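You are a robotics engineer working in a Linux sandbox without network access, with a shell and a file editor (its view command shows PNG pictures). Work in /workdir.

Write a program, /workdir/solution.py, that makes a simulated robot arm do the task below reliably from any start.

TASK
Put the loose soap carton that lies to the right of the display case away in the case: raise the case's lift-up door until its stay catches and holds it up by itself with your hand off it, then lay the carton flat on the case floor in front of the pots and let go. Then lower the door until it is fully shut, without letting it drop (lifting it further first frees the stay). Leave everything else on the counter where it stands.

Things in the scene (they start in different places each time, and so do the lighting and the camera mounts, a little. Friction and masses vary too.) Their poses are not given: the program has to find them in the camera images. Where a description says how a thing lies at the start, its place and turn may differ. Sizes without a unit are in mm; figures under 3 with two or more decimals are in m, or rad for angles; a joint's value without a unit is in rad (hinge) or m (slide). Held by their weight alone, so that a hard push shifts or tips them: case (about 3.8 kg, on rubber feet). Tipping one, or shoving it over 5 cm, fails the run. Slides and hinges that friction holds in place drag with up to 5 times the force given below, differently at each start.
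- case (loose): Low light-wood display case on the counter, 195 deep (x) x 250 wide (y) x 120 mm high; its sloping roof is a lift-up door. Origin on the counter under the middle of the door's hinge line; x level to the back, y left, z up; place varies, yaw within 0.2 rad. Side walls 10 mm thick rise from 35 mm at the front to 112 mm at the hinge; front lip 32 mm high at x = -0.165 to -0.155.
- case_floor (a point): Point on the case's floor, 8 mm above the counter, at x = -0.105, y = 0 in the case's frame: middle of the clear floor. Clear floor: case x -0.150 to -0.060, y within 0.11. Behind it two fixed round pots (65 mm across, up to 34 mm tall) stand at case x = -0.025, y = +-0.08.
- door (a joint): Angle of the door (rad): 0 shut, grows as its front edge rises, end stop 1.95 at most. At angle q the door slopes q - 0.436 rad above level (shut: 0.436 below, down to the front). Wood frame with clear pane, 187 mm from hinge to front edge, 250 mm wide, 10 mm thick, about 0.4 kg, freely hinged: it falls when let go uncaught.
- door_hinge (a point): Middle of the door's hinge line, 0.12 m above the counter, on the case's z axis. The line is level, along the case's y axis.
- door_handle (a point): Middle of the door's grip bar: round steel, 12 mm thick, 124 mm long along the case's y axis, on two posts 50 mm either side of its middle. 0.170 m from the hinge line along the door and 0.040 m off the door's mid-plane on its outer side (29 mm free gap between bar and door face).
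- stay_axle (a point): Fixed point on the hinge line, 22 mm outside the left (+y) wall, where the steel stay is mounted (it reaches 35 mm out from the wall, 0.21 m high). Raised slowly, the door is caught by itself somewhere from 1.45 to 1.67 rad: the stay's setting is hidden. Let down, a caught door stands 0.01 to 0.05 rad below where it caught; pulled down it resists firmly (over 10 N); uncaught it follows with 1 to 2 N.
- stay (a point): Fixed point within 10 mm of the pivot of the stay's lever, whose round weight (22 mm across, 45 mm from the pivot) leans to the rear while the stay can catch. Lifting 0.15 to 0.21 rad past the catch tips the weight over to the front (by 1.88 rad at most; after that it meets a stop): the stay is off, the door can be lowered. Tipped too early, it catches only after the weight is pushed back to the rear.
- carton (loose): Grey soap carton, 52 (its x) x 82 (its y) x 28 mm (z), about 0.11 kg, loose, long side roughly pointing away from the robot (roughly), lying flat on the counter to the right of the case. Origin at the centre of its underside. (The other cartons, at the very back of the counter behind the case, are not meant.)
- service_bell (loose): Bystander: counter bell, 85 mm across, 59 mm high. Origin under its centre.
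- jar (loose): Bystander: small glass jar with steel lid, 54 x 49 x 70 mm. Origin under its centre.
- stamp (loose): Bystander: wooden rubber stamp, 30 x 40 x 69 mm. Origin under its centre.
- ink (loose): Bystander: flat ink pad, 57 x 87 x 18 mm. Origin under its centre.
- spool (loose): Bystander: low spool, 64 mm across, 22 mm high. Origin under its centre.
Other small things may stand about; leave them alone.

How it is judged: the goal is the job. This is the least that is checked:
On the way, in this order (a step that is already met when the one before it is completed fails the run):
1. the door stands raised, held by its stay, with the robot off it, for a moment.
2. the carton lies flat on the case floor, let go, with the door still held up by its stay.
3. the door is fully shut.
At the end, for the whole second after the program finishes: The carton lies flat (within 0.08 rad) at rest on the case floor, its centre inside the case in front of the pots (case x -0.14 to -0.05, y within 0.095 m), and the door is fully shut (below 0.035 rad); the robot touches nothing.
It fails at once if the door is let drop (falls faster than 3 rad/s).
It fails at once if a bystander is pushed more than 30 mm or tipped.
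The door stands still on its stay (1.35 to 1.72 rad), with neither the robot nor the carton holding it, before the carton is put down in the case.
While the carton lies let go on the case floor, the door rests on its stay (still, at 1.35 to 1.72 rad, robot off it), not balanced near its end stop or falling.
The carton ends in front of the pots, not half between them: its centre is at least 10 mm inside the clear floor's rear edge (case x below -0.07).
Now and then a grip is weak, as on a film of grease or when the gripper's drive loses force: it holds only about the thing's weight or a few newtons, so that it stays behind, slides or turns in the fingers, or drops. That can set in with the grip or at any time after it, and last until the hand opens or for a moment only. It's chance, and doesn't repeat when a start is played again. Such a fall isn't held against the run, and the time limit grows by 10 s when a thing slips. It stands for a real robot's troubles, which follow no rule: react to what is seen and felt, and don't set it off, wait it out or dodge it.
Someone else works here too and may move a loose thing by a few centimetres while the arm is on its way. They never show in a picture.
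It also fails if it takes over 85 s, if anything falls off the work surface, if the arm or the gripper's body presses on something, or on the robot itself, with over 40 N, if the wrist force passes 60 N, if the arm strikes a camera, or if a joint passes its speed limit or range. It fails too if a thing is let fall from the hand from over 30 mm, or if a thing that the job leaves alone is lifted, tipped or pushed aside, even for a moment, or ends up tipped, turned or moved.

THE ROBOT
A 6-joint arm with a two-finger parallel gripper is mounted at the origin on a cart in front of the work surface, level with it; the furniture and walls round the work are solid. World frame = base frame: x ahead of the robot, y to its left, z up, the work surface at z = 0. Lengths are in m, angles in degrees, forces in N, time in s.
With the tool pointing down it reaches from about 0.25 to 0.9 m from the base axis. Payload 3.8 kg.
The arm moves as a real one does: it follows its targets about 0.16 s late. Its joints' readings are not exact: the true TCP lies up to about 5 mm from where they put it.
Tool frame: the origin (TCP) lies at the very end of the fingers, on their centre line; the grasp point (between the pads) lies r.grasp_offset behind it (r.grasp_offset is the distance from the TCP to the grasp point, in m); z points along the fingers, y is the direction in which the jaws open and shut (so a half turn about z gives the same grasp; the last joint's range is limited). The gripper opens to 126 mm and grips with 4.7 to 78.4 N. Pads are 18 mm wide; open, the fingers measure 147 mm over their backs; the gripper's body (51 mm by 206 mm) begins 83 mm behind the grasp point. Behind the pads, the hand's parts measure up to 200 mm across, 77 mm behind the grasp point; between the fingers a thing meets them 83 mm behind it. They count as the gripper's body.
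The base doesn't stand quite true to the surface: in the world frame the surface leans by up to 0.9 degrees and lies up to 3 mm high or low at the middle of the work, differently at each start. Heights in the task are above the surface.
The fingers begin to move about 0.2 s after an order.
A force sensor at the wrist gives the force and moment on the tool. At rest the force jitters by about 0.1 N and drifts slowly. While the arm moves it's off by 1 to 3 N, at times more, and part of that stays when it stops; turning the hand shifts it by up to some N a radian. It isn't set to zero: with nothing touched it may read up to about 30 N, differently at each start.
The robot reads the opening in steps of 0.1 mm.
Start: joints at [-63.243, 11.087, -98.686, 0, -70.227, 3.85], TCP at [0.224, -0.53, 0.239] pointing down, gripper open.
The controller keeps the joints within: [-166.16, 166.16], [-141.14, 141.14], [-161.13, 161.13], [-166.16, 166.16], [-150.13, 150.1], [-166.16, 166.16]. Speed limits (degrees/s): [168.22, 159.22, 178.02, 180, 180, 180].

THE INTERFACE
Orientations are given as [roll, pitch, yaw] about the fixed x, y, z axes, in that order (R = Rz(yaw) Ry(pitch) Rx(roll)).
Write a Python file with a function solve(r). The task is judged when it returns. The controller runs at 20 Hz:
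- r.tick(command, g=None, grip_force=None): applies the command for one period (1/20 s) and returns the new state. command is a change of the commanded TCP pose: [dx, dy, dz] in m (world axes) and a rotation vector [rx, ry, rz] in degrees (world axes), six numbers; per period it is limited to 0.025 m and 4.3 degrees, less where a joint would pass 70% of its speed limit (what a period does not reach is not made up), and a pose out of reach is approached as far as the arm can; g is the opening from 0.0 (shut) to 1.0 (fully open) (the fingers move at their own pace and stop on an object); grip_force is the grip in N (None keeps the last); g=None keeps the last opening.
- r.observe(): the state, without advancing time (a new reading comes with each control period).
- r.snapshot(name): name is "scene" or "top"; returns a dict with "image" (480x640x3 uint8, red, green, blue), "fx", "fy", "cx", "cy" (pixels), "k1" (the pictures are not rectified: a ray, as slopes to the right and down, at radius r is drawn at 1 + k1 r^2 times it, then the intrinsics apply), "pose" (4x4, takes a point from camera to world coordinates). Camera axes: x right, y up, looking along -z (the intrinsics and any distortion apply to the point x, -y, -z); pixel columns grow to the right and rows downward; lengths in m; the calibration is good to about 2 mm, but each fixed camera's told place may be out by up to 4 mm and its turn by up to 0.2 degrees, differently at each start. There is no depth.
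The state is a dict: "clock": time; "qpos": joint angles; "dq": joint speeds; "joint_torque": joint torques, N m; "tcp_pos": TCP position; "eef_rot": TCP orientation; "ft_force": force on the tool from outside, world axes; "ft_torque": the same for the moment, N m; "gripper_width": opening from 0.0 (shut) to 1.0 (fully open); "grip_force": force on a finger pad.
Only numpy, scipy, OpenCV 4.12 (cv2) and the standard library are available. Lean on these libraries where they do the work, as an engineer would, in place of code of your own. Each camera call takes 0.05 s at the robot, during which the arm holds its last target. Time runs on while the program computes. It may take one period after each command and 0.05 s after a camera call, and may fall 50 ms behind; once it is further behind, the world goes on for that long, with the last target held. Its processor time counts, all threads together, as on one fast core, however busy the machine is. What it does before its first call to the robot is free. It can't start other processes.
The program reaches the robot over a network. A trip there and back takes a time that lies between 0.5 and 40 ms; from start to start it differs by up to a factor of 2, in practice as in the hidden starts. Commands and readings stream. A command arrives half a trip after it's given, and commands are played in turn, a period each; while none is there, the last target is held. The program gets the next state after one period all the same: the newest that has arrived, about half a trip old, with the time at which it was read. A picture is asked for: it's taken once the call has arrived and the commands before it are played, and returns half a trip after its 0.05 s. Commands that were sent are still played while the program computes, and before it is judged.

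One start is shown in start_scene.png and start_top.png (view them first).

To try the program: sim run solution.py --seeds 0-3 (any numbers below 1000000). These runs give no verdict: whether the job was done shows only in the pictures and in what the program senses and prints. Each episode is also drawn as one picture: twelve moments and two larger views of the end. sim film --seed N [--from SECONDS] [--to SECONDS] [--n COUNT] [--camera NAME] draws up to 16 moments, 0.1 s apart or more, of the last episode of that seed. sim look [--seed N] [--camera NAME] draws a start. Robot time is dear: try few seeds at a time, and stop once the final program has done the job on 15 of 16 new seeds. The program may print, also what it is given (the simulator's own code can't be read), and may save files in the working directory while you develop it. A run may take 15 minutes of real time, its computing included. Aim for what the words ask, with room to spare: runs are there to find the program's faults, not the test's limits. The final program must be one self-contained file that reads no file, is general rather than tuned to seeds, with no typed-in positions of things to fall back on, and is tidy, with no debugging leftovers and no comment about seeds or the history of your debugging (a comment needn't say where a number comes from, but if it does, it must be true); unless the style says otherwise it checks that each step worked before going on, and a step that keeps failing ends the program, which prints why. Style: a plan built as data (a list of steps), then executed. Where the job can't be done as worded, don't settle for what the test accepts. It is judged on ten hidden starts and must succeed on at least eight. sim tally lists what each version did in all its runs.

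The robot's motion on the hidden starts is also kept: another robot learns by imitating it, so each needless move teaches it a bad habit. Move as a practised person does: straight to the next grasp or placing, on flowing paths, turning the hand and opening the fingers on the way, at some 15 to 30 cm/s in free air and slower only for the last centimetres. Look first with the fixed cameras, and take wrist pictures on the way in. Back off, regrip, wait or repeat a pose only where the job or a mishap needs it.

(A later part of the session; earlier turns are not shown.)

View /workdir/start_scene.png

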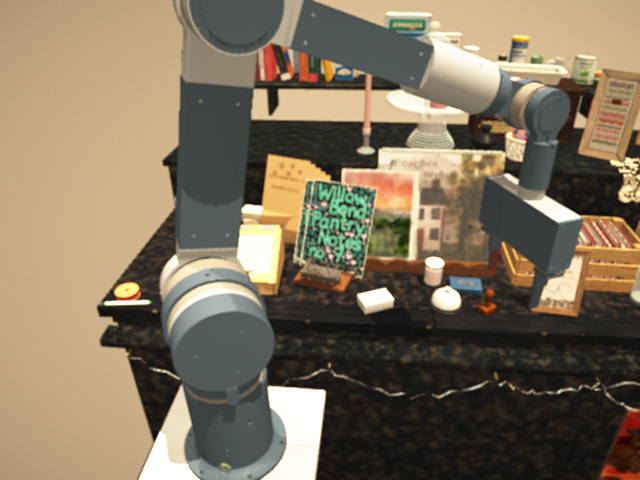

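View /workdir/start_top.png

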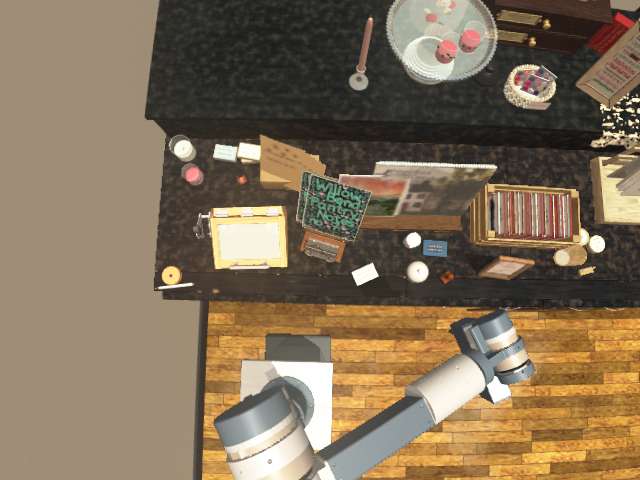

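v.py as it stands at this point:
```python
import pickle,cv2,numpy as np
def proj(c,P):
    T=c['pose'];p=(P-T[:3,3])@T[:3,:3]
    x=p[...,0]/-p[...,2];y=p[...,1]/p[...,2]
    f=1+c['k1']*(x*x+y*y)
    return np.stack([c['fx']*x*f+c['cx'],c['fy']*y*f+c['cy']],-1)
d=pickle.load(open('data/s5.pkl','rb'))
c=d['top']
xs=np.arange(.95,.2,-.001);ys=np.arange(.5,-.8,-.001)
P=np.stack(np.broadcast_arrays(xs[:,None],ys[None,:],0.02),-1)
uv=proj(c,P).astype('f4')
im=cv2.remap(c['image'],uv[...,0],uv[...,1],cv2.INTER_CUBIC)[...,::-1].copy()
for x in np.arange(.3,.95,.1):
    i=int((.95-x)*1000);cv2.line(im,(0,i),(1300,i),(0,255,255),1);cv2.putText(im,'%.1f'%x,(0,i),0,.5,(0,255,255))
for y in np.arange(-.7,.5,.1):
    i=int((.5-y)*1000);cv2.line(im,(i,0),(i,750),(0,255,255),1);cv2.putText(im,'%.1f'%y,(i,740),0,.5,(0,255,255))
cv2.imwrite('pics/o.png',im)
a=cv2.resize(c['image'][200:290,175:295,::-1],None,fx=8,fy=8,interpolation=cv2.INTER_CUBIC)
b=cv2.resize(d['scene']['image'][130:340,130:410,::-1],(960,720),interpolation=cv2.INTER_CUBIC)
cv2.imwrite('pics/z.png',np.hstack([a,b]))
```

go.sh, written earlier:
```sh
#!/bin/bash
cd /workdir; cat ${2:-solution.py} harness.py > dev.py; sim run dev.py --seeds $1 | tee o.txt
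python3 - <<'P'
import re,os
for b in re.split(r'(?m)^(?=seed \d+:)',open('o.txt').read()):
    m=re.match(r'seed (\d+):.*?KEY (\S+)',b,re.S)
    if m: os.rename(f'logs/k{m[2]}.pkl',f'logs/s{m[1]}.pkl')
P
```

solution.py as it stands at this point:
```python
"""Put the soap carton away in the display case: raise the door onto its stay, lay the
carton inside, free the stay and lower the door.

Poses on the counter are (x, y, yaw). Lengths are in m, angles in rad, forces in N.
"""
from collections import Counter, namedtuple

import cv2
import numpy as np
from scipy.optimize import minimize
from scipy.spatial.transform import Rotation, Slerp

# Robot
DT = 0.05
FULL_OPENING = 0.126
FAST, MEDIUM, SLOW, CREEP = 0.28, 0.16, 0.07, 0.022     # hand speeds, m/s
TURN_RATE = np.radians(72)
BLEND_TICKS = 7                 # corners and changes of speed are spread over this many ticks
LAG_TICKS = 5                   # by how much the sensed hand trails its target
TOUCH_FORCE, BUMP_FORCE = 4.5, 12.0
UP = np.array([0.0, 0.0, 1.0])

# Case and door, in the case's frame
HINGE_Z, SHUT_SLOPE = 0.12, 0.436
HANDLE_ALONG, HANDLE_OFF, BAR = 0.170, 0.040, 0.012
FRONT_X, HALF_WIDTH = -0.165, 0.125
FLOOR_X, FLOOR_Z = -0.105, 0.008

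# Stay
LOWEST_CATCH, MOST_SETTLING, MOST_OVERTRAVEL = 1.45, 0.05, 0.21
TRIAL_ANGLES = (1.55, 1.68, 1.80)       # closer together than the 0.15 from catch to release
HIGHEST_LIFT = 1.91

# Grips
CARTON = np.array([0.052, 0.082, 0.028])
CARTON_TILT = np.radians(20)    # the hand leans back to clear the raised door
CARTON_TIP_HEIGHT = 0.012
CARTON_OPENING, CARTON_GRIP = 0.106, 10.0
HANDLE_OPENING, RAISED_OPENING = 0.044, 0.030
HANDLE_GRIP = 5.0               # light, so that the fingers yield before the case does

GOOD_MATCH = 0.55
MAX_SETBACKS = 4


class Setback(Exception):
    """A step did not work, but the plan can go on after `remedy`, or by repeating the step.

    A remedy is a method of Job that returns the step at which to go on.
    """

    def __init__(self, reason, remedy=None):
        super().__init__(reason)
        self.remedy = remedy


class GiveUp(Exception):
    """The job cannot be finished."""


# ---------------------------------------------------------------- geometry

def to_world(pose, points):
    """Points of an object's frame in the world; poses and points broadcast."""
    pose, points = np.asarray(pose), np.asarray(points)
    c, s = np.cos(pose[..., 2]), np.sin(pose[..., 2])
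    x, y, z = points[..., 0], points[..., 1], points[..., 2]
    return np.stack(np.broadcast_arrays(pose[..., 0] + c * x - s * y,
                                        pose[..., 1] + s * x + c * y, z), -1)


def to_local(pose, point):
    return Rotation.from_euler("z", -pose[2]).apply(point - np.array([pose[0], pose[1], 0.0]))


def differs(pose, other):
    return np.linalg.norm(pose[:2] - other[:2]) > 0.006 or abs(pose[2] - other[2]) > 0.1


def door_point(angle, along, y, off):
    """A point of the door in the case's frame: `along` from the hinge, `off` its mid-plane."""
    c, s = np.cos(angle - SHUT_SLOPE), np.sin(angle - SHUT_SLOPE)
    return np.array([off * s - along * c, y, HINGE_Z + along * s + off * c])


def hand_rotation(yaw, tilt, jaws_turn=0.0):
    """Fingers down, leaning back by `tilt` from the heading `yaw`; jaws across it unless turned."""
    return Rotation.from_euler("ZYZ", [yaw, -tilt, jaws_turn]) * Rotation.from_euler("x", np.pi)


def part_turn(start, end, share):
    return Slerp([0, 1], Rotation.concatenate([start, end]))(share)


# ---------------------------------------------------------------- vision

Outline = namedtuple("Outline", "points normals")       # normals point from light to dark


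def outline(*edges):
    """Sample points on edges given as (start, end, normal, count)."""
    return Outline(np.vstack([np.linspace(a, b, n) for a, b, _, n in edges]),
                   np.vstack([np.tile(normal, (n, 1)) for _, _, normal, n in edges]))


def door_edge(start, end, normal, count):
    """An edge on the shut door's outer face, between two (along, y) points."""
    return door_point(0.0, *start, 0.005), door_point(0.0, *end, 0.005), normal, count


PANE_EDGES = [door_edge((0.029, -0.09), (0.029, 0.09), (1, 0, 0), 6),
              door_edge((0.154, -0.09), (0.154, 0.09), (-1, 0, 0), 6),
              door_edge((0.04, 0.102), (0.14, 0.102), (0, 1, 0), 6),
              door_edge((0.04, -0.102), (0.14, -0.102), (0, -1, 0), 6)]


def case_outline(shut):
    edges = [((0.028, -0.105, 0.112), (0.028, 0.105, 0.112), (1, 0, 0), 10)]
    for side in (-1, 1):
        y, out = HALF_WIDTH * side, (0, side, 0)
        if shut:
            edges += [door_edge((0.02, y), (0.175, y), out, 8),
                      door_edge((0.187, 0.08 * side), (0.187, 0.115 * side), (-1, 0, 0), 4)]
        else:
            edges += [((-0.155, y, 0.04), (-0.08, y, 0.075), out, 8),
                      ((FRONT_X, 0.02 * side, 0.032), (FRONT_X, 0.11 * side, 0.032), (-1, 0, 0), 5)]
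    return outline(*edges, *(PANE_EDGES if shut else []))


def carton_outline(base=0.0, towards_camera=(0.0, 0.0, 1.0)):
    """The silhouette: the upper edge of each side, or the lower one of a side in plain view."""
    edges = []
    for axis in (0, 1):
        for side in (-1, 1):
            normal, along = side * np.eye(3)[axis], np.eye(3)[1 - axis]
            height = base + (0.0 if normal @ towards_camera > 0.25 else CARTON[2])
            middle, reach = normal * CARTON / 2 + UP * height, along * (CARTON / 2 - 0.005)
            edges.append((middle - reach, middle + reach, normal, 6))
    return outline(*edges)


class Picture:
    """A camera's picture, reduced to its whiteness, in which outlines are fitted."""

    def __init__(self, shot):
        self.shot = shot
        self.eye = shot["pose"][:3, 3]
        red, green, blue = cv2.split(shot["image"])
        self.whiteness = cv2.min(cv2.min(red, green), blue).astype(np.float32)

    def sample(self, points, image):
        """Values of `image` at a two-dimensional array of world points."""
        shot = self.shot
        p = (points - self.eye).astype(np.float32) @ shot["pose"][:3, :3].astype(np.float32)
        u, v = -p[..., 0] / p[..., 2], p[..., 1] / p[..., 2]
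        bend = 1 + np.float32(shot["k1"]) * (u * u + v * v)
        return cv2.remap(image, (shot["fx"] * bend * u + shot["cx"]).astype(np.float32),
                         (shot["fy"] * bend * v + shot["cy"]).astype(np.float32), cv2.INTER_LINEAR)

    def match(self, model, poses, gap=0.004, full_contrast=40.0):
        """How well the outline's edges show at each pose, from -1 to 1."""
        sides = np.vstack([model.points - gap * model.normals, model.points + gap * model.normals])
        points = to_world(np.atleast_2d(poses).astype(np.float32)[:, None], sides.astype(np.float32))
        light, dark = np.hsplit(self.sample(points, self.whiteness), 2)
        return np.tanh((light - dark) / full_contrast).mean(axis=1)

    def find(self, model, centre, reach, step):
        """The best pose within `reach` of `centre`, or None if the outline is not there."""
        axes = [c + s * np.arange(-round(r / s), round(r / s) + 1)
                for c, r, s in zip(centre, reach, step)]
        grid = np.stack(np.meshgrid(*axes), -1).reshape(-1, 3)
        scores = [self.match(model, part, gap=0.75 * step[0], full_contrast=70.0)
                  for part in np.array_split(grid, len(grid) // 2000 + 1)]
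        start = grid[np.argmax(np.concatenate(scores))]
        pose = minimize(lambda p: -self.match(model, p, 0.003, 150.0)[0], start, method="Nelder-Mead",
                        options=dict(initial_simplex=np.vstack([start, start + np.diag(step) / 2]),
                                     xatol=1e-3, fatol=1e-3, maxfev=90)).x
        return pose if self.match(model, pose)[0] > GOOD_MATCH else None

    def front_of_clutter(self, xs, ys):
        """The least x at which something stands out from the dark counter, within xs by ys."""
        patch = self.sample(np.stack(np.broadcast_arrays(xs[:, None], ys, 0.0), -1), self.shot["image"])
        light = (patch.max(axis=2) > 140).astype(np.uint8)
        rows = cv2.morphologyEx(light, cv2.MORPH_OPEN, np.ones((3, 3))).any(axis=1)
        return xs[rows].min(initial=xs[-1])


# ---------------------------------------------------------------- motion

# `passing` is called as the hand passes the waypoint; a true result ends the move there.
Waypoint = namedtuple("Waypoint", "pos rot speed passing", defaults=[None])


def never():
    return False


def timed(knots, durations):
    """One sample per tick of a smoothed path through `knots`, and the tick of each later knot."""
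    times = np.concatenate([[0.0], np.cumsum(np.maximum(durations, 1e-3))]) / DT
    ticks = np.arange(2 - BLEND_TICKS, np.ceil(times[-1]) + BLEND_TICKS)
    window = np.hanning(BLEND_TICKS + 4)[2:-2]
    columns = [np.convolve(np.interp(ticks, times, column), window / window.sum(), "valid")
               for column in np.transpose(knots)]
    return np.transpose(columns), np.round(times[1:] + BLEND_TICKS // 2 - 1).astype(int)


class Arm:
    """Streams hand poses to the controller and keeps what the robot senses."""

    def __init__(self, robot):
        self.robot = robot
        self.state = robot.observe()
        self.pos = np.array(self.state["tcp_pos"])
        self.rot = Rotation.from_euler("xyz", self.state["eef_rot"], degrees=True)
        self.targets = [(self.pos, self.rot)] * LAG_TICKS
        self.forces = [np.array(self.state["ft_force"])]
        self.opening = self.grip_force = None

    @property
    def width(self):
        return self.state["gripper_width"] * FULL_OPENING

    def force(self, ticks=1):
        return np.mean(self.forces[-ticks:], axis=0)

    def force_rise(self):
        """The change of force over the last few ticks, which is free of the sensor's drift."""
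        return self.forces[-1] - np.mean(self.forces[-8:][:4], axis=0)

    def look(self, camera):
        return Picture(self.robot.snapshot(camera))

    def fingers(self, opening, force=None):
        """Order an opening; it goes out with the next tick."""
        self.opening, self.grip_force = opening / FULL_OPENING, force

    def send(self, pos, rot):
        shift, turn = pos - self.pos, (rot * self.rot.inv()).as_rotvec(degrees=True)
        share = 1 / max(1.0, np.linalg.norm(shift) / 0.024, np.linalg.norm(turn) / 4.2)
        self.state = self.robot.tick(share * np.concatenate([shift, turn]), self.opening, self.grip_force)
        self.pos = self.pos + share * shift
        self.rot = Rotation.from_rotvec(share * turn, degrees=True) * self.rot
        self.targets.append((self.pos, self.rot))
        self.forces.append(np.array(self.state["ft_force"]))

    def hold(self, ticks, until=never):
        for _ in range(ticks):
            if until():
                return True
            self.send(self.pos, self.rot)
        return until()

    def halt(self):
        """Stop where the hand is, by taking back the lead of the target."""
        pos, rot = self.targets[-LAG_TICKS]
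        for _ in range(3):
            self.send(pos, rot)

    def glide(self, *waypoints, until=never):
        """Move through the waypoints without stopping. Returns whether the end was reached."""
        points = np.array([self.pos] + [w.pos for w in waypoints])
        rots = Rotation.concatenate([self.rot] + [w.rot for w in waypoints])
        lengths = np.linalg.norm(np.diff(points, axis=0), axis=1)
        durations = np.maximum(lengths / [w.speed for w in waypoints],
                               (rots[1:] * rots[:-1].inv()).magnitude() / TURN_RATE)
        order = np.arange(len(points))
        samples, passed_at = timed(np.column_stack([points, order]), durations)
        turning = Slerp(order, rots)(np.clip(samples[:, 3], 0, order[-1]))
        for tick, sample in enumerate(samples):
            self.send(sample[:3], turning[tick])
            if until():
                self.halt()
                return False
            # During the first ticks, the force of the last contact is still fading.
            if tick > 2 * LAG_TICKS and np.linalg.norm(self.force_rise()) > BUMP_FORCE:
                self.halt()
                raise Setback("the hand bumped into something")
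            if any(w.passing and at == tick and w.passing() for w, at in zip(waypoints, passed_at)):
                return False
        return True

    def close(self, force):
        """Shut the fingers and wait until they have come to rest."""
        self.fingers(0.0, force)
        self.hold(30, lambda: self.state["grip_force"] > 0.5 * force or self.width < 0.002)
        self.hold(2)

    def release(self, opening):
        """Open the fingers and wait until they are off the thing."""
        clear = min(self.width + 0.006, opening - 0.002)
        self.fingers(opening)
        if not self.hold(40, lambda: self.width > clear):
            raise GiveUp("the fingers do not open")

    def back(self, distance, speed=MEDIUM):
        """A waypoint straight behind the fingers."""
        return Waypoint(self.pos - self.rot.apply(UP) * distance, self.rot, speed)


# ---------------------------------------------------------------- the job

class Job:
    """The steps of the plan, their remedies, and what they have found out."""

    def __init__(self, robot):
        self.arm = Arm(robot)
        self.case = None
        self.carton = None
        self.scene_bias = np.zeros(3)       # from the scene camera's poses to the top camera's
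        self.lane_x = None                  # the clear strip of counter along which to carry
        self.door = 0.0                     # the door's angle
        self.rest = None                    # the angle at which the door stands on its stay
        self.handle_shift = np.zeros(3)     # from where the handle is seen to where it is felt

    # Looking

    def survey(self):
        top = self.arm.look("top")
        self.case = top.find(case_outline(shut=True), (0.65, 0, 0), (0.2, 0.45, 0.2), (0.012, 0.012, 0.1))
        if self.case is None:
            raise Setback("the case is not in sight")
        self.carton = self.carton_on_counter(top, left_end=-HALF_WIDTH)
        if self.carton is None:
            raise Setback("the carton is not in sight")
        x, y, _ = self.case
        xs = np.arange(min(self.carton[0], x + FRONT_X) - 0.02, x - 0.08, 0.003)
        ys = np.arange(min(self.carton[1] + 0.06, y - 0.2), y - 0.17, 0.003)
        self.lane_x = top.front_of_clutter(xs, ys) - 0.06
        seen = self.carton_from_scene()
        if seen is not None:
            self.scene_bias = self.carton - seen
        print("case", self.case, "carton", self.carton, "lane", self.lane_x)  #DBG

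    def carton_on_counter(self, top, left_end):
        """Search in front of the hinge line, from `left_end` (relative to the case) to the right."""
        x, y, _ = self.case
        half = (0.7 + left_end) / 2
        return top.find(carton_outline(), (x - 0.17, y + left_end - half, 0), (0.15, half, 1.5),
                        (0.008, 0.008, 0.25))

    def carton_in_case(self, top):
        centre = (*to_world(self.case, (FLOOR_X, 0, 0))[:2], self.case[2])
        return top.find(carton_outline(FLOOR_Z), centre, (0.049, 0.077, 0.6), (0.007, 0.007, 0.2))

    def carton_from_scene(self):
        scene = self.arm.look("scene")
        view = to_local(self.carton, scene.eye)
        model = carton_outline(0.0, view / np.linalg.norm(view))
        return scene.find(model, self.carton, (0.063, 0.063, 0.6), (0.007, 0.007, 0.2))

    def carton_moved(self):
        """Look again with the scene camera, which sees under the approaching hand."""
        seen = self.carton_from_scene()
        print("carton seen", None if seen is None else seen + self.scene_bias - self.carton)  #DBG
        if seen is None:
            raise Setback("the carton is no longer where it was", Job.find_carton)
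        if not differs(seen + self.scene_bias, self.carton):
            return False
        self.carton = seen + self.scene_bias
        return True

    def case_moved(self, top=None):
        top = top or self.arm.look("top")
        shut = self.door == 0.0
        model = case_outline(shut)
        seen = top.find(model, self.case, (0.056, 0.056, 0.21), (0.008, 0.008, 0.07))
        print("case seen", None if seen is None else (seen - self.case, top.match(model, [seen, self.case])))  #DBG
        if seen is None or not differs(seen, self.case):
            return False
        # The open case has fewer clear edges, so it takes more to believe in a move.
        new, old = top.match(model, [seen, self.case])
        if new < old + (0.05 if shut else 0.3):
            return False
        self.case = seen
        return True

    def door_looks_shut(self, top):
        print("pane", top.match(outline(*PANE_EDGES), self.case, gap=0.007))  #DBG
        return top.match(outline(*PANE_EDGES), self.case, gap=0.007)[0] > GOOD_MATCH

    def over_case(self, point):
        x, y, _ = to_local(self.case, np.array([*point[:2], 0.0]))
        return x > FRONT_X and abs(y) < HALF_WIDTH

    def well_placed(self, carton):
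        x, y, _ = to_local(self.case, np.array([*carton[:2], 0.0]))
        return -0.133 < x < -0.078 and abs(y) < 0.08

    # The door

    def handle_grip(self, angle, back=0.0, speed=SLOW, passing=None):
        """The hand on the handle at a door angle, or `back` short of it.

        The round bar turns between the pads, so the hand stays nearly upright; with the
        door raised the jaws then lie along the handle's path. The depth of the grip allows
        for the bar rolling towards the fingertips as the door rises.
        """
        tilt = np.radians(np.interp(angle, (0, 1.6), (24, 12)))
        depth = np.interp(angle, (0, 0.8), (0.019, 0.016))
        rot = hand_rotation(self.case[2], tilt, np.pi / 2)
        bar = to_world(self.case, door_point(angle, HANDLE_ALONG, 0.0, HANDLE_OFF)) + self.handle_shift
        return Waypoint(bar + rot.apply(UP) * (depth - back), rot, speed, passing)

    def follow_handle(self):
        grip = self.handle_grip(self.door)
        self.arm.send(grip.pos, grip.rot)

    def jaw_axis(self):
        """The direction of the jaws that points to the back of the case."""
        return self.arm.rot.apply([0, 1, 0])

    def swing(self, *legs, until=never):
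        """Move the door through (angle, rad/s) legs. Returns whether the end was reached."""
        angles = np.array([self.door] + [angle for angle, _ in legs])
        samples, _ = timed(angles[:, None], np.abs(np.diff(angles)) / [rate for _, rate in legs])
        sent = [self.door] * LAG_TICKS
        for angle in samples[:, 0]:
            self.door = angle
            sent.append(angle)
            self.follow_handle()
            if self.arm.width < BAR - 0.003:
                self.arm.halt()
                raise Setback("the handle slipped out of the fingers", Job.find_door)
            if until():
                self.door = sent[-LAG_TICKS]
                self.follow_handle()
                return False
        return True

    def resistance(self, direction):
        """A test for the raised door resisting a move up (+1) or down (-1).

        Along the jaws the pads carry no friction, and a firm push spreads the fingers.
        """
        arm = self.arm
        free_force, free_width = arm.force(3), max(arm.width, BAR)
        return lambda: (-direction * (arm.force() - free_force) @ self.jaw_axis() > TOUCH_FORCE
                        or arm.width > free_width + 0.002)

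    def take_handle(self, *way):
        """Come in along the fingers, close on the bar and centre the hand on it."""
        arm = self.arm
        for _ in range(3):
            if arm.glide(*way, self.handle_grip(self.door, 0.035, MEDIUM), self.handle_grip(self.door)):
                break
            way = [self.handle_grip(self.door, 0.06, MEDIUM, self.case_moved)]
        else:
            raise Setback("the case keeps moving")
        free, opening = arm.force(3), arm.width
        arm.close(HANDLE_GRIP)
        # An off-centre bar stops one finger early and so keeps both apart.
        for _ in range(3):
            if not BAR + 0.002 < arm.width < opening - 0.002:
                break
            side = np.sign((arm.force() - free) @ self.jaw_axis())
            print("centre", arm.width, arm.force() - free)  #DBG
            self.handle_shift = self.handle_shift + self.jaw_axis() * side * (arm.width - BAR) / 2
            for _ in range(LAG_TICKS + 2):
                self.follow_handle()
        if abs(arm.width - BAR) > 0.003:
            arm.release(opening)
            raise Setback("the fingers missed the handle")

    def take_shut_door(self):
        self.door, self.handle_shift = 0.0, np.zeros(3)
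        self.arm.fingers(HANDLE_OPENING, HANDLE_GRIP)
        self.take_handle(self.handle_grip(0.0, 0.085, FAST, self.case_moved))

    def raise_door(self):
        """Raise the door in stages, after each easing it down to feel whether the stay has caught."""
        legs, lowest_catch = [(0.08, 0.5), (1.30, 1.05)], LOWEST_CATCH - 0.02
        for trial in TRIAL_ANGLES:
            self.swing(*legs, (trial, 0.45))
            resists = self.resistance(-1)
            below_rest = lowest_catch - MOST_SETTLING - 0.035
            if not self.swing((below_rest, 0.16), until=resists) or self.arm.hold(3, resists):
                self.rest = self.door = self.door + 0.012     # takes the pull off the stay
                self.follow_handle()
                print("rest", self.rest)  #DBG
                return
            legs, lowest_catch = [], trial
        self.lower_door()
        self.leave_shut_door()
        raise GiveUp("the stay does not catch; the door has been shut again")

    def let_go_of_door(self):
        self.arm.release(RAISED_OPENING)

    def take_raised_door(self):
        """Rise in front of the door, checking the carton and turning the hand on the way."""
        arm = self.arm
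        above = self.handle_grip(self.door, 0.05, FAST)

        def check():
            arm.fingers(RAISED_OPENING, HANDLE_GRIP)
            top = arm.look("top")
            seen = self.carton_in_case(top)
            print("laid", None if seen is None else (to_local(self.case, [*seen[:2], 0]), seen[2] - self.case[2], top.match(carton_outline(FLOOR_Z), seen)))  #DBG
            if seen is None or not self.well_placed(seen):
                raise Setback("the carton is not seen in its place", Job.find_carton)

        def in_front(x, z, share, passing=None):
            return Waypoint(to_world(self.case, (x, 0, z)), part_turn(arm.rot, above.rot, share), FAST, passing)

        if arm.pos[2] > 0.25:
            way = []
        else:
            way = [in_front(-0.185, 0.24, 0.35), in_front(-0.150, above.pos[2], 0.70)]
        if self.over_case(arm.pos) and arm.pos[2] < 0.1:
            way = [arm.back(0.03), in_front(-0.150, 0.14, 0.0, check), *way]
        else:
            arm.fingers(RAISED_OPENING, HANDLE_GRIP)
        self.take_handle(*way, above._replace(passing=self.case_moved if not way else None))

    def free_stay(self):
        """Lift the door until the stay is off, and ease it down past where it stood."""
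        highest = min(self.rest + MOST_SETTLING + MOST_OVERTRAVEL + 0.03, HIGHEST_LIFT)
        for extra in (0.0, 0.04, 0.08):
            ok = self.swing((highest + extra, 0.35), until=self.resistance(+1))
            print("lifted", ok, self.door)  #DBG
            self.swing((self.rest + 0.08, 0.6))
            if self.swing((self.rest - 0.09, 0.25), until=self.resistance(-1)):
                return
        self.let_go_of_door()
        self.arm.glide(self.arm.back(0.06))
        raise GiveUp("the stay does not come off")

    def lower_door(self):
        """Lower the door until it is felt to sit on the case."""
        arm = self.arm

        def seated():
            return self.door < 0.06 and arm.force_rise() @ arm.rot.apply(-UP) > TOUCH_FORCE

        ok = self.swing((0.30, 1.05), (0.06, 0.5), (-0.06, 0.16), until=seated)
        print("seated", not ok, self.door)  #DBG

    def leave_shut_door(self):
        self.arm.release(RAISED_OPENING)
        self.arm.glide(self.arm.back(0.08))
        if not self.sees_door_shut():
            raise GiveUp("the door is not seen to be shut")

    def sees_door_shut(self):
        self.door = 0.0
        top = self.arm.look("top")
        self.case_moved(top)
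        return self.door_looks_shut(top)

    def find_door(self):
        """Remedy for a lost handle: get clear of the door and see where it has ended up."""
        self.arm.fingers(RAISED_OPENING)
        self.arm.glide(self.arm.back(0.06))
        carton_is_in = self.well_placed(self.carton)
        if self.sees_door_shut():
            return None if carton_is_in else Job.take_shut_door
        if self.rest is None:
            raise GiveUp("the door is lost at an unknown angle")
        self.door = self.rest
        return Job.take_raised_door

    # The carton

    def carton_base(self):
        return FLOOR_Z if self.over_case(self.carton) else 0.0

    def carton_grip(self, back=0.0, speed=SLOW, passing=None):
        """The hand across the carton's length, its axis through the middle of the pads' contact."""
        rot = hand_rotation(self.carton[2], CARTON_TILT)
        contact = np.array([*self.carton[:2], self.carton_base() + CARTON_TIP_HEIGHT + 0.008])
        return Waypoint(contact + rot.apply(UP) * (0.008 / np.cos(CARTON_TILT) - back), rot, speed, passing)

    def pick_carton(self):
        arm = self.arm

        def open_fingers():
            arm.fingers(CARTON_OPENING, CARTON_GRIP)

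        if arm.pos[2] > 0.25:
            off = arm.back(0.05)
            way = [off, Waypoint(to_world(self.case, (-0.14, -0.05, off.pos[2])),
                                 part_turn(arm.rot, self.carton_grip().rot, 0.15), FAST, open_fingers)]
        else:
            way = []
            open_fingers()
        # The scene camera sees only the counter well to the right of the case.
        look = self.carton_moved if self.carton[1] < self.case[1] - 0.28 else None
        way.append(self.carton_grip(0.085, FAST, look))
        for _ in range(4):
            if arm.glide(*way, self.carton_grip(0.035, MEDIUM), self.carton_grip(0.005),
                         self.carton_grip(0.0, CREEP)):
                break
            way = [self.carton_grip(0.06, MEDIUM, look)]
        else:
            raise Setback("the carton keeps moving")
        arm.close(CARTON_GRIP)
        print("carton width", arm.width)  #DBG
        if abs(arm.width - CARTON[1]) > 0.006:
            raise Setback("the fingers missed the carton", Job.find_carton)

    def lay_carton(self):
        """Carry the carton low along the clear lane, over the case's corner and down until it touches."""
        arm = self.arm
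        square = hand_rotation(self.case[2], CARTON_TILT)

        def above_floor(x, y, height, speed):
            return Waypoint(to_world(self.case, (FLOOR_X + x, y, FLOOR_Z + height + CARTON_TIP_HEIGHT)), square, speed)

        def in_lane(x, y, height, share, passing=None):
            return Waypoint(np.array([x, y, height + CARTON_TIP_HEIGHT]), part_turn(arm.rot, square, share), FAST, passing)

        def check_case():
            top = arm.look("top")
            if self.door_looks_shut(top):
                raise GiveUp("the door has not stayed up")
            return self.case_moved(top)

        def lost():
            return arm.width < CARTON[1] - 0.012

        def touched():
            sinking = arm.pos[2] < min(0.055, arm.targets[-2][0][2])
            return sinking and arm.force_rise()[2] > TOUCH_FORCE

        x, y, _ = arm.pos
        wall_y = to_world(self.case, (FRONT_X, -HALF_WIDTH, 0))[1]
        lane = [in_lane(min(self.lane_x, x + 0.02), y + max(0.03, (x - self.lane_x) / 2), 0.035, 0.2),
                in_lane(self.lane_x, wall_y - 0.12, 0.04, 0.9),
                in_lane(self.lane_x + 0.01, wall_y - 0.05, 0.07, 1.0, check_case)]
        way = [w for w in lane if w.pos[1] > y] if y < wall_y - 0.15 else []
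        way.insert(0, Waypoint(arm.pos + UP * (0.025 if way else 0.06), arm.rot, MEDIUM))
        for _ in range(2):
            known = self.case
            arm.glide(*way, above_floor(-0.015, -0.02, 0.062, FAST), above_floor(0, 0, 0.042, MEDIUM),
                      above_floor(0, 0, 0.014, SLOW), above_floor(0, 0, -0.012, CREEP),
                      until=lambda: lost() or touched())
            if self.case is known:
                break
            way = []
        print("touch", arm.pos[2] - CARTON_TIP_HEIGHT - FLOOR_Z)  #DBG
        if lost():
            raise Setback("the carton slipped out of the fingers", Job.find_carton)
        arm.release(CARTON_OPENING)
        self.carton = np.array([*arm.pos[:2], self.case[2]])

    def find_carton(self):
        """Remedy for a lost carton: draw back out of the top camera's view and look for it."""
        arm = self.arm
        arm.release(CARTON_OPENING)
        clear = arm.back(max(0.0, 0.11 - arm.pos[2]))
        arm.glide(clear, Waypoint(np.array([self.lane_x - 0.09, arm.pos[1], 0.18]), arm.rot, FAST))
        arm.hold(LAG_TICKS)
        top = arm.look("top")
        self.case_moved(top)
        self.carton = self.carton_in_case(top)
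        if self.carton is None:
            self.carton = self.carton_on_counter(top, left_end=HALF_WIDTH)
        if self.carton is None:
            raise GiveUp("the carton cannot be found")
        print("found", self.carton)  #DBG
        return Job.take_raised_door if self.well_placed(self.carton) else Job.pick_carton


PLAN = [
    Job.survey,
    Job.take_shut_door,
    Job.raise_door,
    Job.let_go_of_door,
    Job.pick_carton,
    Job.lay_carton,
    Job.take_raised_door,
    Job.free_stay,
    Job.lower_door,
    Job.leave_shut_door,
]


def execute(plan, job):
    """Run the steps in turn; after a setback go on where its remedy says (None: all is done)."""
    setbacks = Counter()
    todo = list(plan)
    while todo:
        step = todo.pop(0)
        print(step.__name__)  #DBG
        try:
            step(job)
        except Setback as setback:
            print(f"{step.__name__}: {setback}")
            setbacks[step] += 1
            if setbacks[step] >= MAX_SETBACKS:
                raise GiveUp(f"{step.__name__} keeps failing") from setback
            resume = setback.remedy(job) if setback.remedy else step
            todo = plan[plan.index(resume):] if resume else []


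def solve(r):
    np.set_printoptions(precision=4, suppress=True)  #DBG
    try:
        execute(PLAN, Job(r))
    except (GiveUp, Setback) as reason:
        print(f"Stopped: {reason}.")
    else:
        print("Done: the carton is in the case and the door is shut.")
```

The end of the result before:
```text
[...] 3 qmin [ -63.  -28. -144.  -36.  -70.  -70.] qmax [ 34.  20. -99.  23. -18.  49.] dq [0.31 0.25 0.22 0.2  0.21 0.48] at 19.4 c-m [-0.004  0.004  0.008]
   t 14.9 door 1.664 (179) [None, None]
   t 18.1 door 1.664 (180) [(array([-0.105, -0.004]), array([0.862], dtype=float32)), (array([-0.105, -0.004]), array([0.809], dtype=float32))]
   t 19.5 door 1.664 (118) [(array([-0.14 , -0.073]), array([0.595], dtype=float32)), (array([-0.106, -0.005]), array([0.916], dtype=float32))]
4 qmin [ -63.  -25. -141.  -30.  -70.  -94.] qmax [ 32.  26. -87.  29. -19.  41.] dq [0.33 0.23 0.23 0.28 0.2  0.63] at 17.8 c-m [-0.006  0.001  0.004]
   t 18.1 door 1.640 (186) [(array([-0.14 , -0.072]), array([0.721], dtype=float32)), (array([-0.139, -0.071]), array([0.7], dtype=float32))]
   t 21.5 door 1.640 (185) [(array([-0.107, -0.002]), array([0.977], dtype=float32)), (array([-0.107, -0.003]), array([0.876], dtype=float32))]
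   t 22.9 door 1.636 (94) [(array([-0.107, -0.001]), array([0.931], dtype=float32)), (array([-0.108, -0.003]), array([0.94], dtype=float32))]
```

```bash
cd /workdir; cat > v3.py <<'E'
from work import *
from v import proj
import pickle
T=[]
for s,rest in ((0,1.596),(2,1.49),(3,1.418),(4,1.548)):
    L,S=pickle.load(open(f'logs/s{s}.pkl','rb'))
    tops=[(t,Picture(d)) for t,n,d in S if n=='top']
    case=tops[-1][1].find(case_outline(True),(.65,0,0),(.2,.45,.2),(.012,.012,.1))
    P=[p for t,p in tops if t>10][0]
    c=proj(P.shot,to_world(case,[-.03,0,.2])).astype(int);o=c-[55,25]
    im=cv2.resize(P.shot['image'][o[1]:o[1]+50,o[0]:o[0]+110,::-1],None,fx=8,fy=8,interpolation=cv2.INTER_CUBIC)
    for pt in [(.17,y,.04) for y in(-.062,-.03,0,.03,.062)]+[(.187,y,h) for y in(-.125,0,.125) for h in(-.005,.005)]:
        u=(proj(P.shot,to_world(case,door_point(rest,*pt)))-o+.5)*8;cv2.circle(im,tuple(u.astype(int)),3,(255,0,0),-1)
    u=(proj(P.shot,to_world(case,door_point(rest+.05,.17,-.045,.04)))-o+.5)*8;cv2.circle(im,tuple(u.astype(int)),3,(0,0,255),-1)
    T.append(im)
cv2.imwrite('pics/o.png',np.vstack([np.hstack(T[:2]),np.hstack(T[2:])]))
E
python3 v3.py
```

View /workdir/pics/o.png

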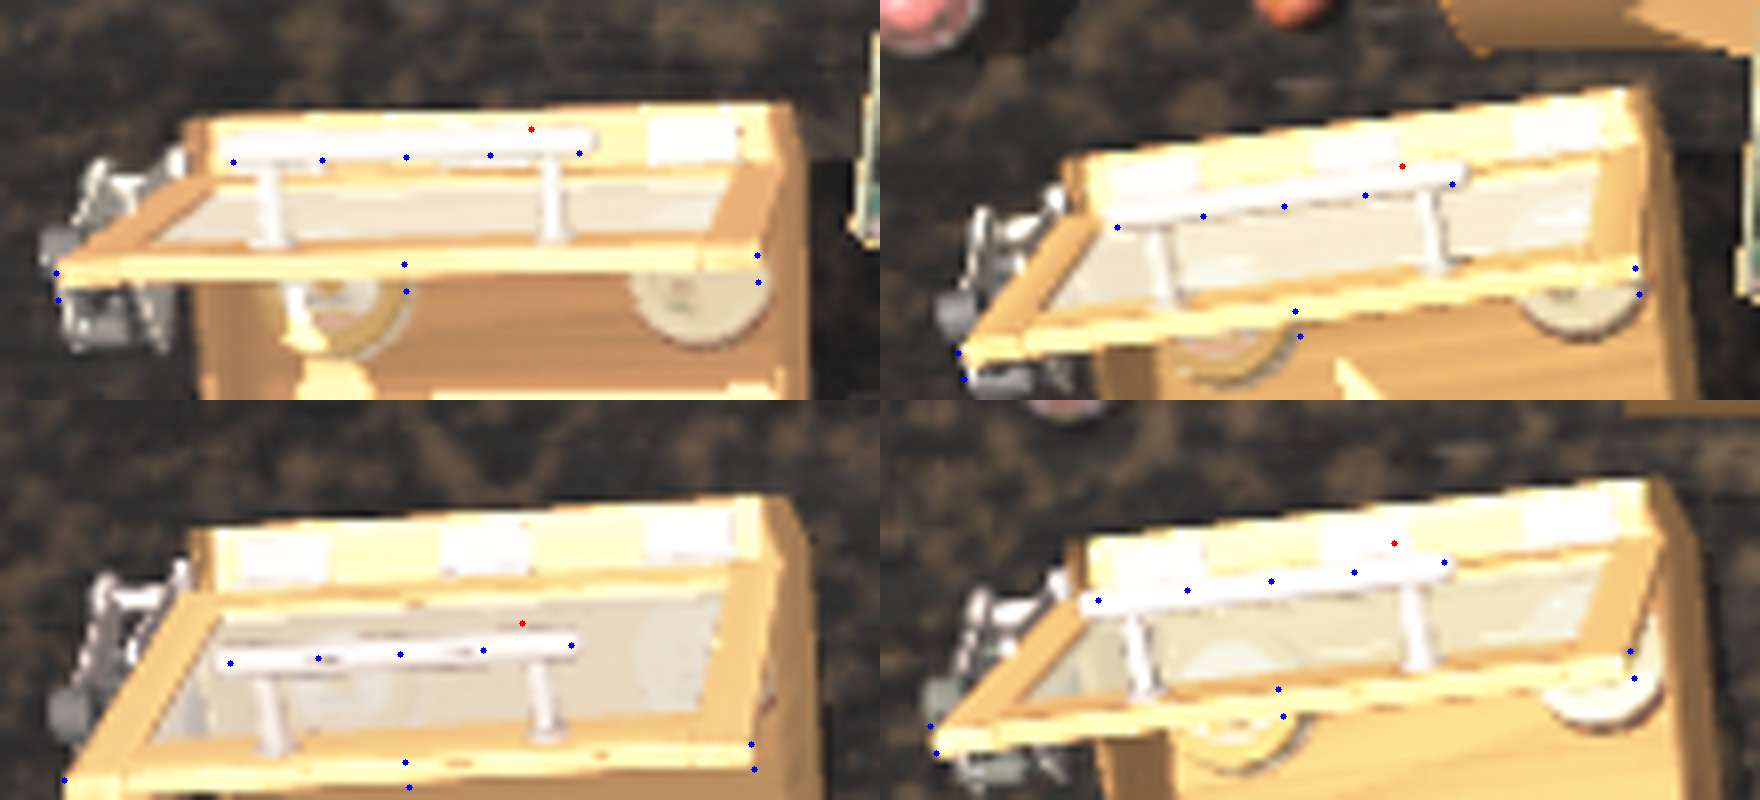

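```bash
cd /workdir; python3 - <<'E'
s=open('work.py').read()
def rep(a,b):
    global s
    assert s.count(a)==1,(s.count(a),a)
    s=s.replace(a,b)
def block(a,b,new):
    global s
    i=s.index(a);j=s.index(b,i);s=s[:i]+new+s[j:]
rep("np.radians(72)","np.radians(66)")
rep("(1.55, 1.68, 1.80)","(1.54, 1.67, 1.79)")
rep("(-0.06, 0.16),\n                   until=stopped)","(-0.09, 0.16), until=stopped)")
block('''    """A camera's picture, reduced''',"    def sample(",'''    """A camera's picture, reduced to one channel in which outlines are fitted.

    Whiteness sets things off from the dark counter. Greyness sets the carton off from the
    wood of the case, whatever the shadows.
    """

    def __init__(self, shot, by_greyness=False):
        self.shot = shot
        self.eye = shot["pose"][:3, 3]
        red, green, blue = cv2.split(shot["image"])
        channel = cv2.min(cv2.min(red, green), blue)
        if by_greyness:
            channel = cv2.divide(channel, cv2.max(cv2.max(red, green), blue), scale=255)
        self.channel = channel.astype(np.float32)

''')
rep("self.sample(points, self.whiteness)","self.sample(points, self.channel)")
rep("# `passing` is called as the hand passes the waypoint; a true result ends the move there.",
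    "# `passing` is called as the hand passes the waypoint; a true result means the target has moved.")
rep('''        """Move through the waypoints without stopping. Returns whether the end was reached."""
        points''','''        """Flow through the waypoints. Returns whether a look on the way found the target moved."""
        points''')
rep('''w.passing() for w, at in zip(waypoints, passed_at)):
                return False
        return True''','''w.passing() for w, at in zip(waypoints, passed_at)):
                return True
        return False''')
block("    def approach(","    def close(",'''    def approach(self, way, last_stretch, until=never):
        """Glide along `way` and `last_stretch()`, aiming anew whenever the target has moved."""
        for _ in range(4):
            if not self.glide(*way, *last_stretch(), until=until):
                return
            way = []
        raise Setback("the target keeps moving")

''')
block("    def carton_in_case(","    def carton_from_scene",'''    def carton_in_case(self, top):
        centre = (*to_world(self.case, (FLOOR_X + 0.004, 0, 0))[:2], self.case[2])
        seen = Picture(top.shot, by_greyness=True).find(carton_outline(FLOOR_Z), centre, (0.028, 0.063, 0.6),
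                                                        (0.007, 0.007, 0.2))
        # The case's own front corners can pass for a carton lying across the lip.
        return seen if seen is not None and self.in_case_frame(seen)[0] > -0.135 else None

''')
block("    def over_case(","    # The door",'''    def in_case_frame(self, pose):
        return to_local(self.case, np.array([pose[0], pose[1], 0.0]))[:2]

    def over_case(self, pose):
        x, y = self.in_case_frame(pose)
        return x > FRONT_X and abs(y) < HALF_WIDTH

    def well_placed(self, carton):
        x, y = self.in_case_frame(carton)
        return -0.135 < x < -0.078 and abs(y) < 0.08

''')
rep("gap=0.007)[0] > GOOD_MATCH","gap=0.007)[0] > 0.45")
block("        def check():\n","    def free_stay",'''        def narrow_fingers():
            arm.fingers(RAISED_OPENING, HANDLE_GRIP)

        def check_carton():
            top = arm.look("top")
            seen = self.carton_in_case(top)
            print("laid", None if seen is None else (self.in_case_frame(seen), seen[2] - self.case[2], Picture(top.shot, True).match(carton_outline(FLOOR_Z), seen)))  #DBG
            if seen is None or not self.well_placed(seen):
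                raise Setback("the carton is not seen in its place", Job.find_carton)

        def in_front(x, z, share, passing=None):
            return Waypoint(to_world(self.case, (x, 0, z)), part_turn(arm.rot, above.rot, share), FAST, passing)

        out_of_case = [arm.back(0.03), in_front(-0.155, 0.13, 0.0, narrow_fingers)]
        up_to_handle = [in_front(-0.190, 0.23, 0.30, check_carton), in_front(-0.150, above.pos[2], 0.70)]
        if arm.pos[2] < 0.1:
            way = out_of_case + up_to_handle
        else:
            way = up_to_handle if arm.pos[2] < 0.22 else []
            narrow_fingers()
        self.take_handle([*way, above], lambda: [self.handle_grip(self.door, 0.035, MEDIUM, self.case_moved),
                                                 self.handle_grip(self.door)])

''')
rep('''        self.arm.glide(self.arm.back(0.06))
        carton_is_in = self.well_placed(self.carton)
        if self.sees_door_shut():
            return None if carton_is_in else Job.take_shut_door''','''        clear = self.arm.back(0.06)
        self.arm.glide(clear, clear._replace(pos=to_world(self.case, (-0.20, 0, clear.pos[2]))))
        if self.sees_door_shut():
            return None if self.well_placed(self.carton) else Job.take_shut_door''')
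block("    def lay_carton(","    def find_carton",'''    def lay_carton(self):
        """Carry the carton low along the clear lane, over the case's corner and down until it touches."""
        arm = self.arm

        def carried(position, speed, share=1.0, passing=None):
            """The carton's underside at `position`, turned by `share` of the way to square with the case."""
            rot = part_turn(start_rot, hand_rotation(self.case[2], CARTON_TILT), share)
            return Waypoint(position + UP * CARTON_TIP_HEIGHT, rot, speed, passing)

        def into_case():
            return [carried(to_world(self.case, (FLOOR_X + x, y, FLOOR_Z + z)), speed) for x, y, z, speed in
                    [(-0.025, -0.03, 0.072, FAST), (0, 0, 0.042, MEDIUM), (0, 0, 0.012, SLOW), (0, 0, -0.013, CREEP)]]

        def check_case():
            top = arm.look("top")
            if self.door_looks_shut(top):
                raise GiveUp("the door has not stayed up")
            return self.case_moved(top)

        def lost():
            return arm.width < CARTON[1] - 0.012

        def touched():
            setting_down = arm.pos[2] < min(0.043, arm.targets[-2][0][2])
            return setting_down and arm.force_rise()[2] > TOUCH_FORCE

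        (x, y, _), start_rot = arm.pos, arm.rot
        wall_y = to_world(self.case, (FRONT_X, -HALF_WIDTH, 0))[1]
        if y < wall_y - 0.17:
            joining = (min(self.lane_x, x + 0.02), min(y + max(0.03, (x - self.lane_x) / 2), wall_y - 0.15), 0.035)
            way = [Waypoint(arm.pos + UP * 0.025, arm.rot, MEDIUM),
                   carried(joining, FAST, 0.35),
                   carried((self.lane_x, wall_y - 0.13, 0.042), FAST, 0.85),
                   carried((self.lane_x + 0.01, wall_y - 0.055, 0.08), FAST, passing=check_case)]
        else:
            way = [Waypoint(np.array([x, y, 0.08 + CARTON_TIP_HEIGHT]), arm.rot, MEDIUM)]
        arm.approach(way, into_case, until=lambda: lost() or touched())
        print("touch", arm.pos[2] - CARTON_TIP_HEIGHT - FLOOR_Z)  #DBG
        if lost():
            raise Setback("the carton slipped out of the fingers", Job.find_carton)
        arm.release(CARTON_OPENING)
        self.carton = np.array([*arm.pos[:2], self.case[2]])

''')
rep('''arm.pos[1], 0.18]), arm.rot, FAST))''','''arm.pos[1], 0.18]),
                                  hand_rotation(self.case[2], CARTON_TILT), FAST))''')
open('work.py','w').write(s)
E
cat > faults.py <<'E'

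_real=solve
def solve(r):
    # test only: first tries lose the handle and the carton, the hand being opened under the program's feet
    class F:
        grasp_offset=r.grasp_offset;IKError=r.IKError
        def __init__(s): s.st=r.observe(); s.n=0; s.done=set()
        def observe(s): return r.observe()
        def snapshot(s,n): return r.snapshot(n)
        def tick(s,c,g=None,grip_force=None):
            p=s.st['tcp_pos'];w=s.st['gripper_width']*126;held=s.st['grip_force']>3
            for k,cond in TRIG.items():
                if k not in s.done and held and cond(p,w,c,s.done): s.done.add(k);s.n=9 if w<30 else 7;s.g=(w+(60 if w<30 else 14))/126;s.big=w>30;print('FAULT',k)
            if s.n>0: s.n-=1; s.st=r.tick(c,s.g,grip_force)
            else: s.st=r.tick(c,g,grip_force)
            st=dict(s.st)
            if s.done and getattr(s,'big',0) and g==0 and not held and 0<s.n<3: st['gripper_width']=0.3
            return st
    _real(F())
E
(cat work.py faults.py; echo "TRIG={'a':lambda p,w,c,d:w>70 and c[2]>0, 'b':lambda p,w,c,d:w>70 and 'a' in d and p[1]>-.25 and p[2]>.04}") > f1.py
(cat work.py faults.py; echo "TRIG={'b':lambda p,w,c,d:w>70 and p[1]>.1 and p[2]<.07}") > f2.py
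./go.sh 6 f1.py | grep -v KEY;./go.sh 7 f2.py | grep -v KEY
```

```text
seed 6: ran (48.29 s, 0.12 s of it while the program computed)
  peaks (forces smoothed over 0.04 s; joint_speed as a share of its limit): {'wrist_N': 19.0, 'joint_speed': 0.69}
  printed:
    [0.00] survey
    [0.00] case [ 0.6488  0.1302 -0.0543] carton [ 0.5235 -0.3255  0.4831] lane 0.4377933076724166
    [0.00] take_shut_door
    [3.25] case seen (array([ 0.    , -0.    , -0.0003]), array([0.8768, 0.8761], dtype=float32))
    [3.82] case seen (array([0., 0., 0.]), array([0.8632, 0.8632], dtype=float32))
    [4.78] raise_door
    [10.83] probe 1.5819999999999994 11.00508456903141 0.01220450221940393
    [10.88] rest 1.5939999999999994
    [10.88] let_go_of_door
    [11.18] pick_carton
    [14.13] carton seen [-0.0004  0.0003  0.0047]
    [14.81] carton seen [-0.0009 -0.0007  0.0008]
    [15.53] carton width 0.08192596702599873
    [15.53] lay_carton
    [15.53] FAULT a
    [15.97] touch -0.005761718863732314
    [16.32] take_raised_door
    [18.73] laid None
    [18.73] take_raised_door: the carton is not seen in its place
    [20.64] case seen (array([-0.0004,  0.0091,  0.0033]), array([0.7698, 0.6647], dtype=float32))
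    [20.64] found [ 0.5226 -0.3247  0.4681]
    [20.64] pick_carton
    [23.01] carton seen [ 0.0003 -0.0002  0.0384]
    [23.68] carton seen [-0.0003 -0.0007  0.0262]
    [24.44] carton width 0.08192596702599873
    [24.44] lay_carton
    [25.39] FAULT b
    [25.84] touch 0.03169119403271677
    [26.19] take_raised_door
    [28.04] laid None
    [28.04] take_raised_door: the carton is not seen in its place
    [29.71] case seen (array([-0.0002,  0.0092,  0.0045]), array([0.7677, 0.6663], dtype=float32))
    [29.71] found [ 0.4412 -0.1561  0.0754]
    [29.71] pick_carton
    [31.38] carton seen [ 0.0006  0.0023 -0.0162]
    [32.04] pick_carton: the hand bumped into something
    [32.04] pick_carton
    [32.79] carton seen [0.0007 0.0047 0.0223]
    [33.46] carton seen [0.0008 0.0046 0.0299]
    [34.18] carton width 0.08179613189600506
    [34.18] lay_carton
    [34.93] pane [-0.2577]
    [34.93] case seen (array([-0.0004,  0.0091,  0.0033]), array([0.7717, 0.6655], dtype=float32))
    [37.20] touch 0.0007379658898951404
    [37.50] take_raised_door
    [38.55] laid (array([-0.1109,  0.0131]), np.float64(0.07470385773025687), array([0.8504], dtype=float32))
    [39.67] case seen (array([-0.0003,  0.0098,  0.0048]), array([0.705 , 0.5051], dtype=float32))
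    [40.88] free_stay
    [42.03] lifted True 1.883999999999999
    [42.03] lower_door
    [45.63] seated True -0.04933333333333359
    [45.63] leave_shut_door
    [46.78] case seen (array([ 0.0001, -0.0003, -0.0009]), array([0.8096, 0.8081], dtype=float32))
    [46.78] pane [0.754]
    [46.78] Done: the carton is in the case and the door is shut.
seed 6 drawn, picture: /workdir/pics/film_28_6.png
1 run
seed 7: ran (29.37 s, 0.05 s of it while the program computed)
  peaks (forces smoothed over 0.04 s; joint_speed as a share of its limit): {'wrist_N': 14.91, 'joint_speed': 0.56}
  printed:
    [0.00] survey
    [0.00] case [0.6253 0.179  0.0674] carton [ 0.5138 -0.2714  0.3493] lane 0.4352517638769395
    [0.00] take_shut_door
    [3.22] case seen (array([ 0.0003,  0.0001, -0.0013]), array([0.8916, 0.8904], dtype=float32))
    [3.78] case seen (array([ 0.0002, -0.0001, -0.0012]), array([0.8963, 0.8965], dtype=float32))
    [4.75] raise_door
    [10.85] probe 1.5739999999999994 10.487006257514173 0.011685161699429295
    [10.90] rest 1.5859999999999994
    [10.90] let_go_of_door
    [11.20] pick_carton
    [14.05] carton seen [-0.0005  0.0002 -0.0024]
    [14.71] carton seen [-0.0014  0.0004  0.0123]
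    [15.47] carton width 0.08179613189600506
    [15.47] lay_carton
    [16.93] pane [0.0173]
    [16.93] case seen (array([-0.0016,  0.0096,  0.0019]), array([0.7573, 0.6555], dtype=float32))
    [18.04] FAULT b
    [18.49] touch 0.023009424998797257
    [18.84] take_raised_door
    [19.84] laid (array([-0.1063, -0.0023]), np.float64(-0.009536002425578352), array([0.9385], dtype=float32))
    [20.96] case seen (array([-0.0021,  0.0098,  0.0057]), array([0.6663, 0.4966], dtype=float32))
    [22.18] free_stay
    [23.32] lifted True 1.875999999999999
    [23.32] lower_door
    [26.77] seated True -0.02655238095238117
    [26.77] leave_shut_door
    [27.88] case seen (array([0.0003, 0.    , 0.0001]), array([0.8888, 0.8872], dtype=float32))
    [27.88] pane [0.8336]
    [27.88] Done: the carton is in the case and the door is shut.
seed 7 drawn, picture: /workdir/pics/film_29_7.png
1 run
```

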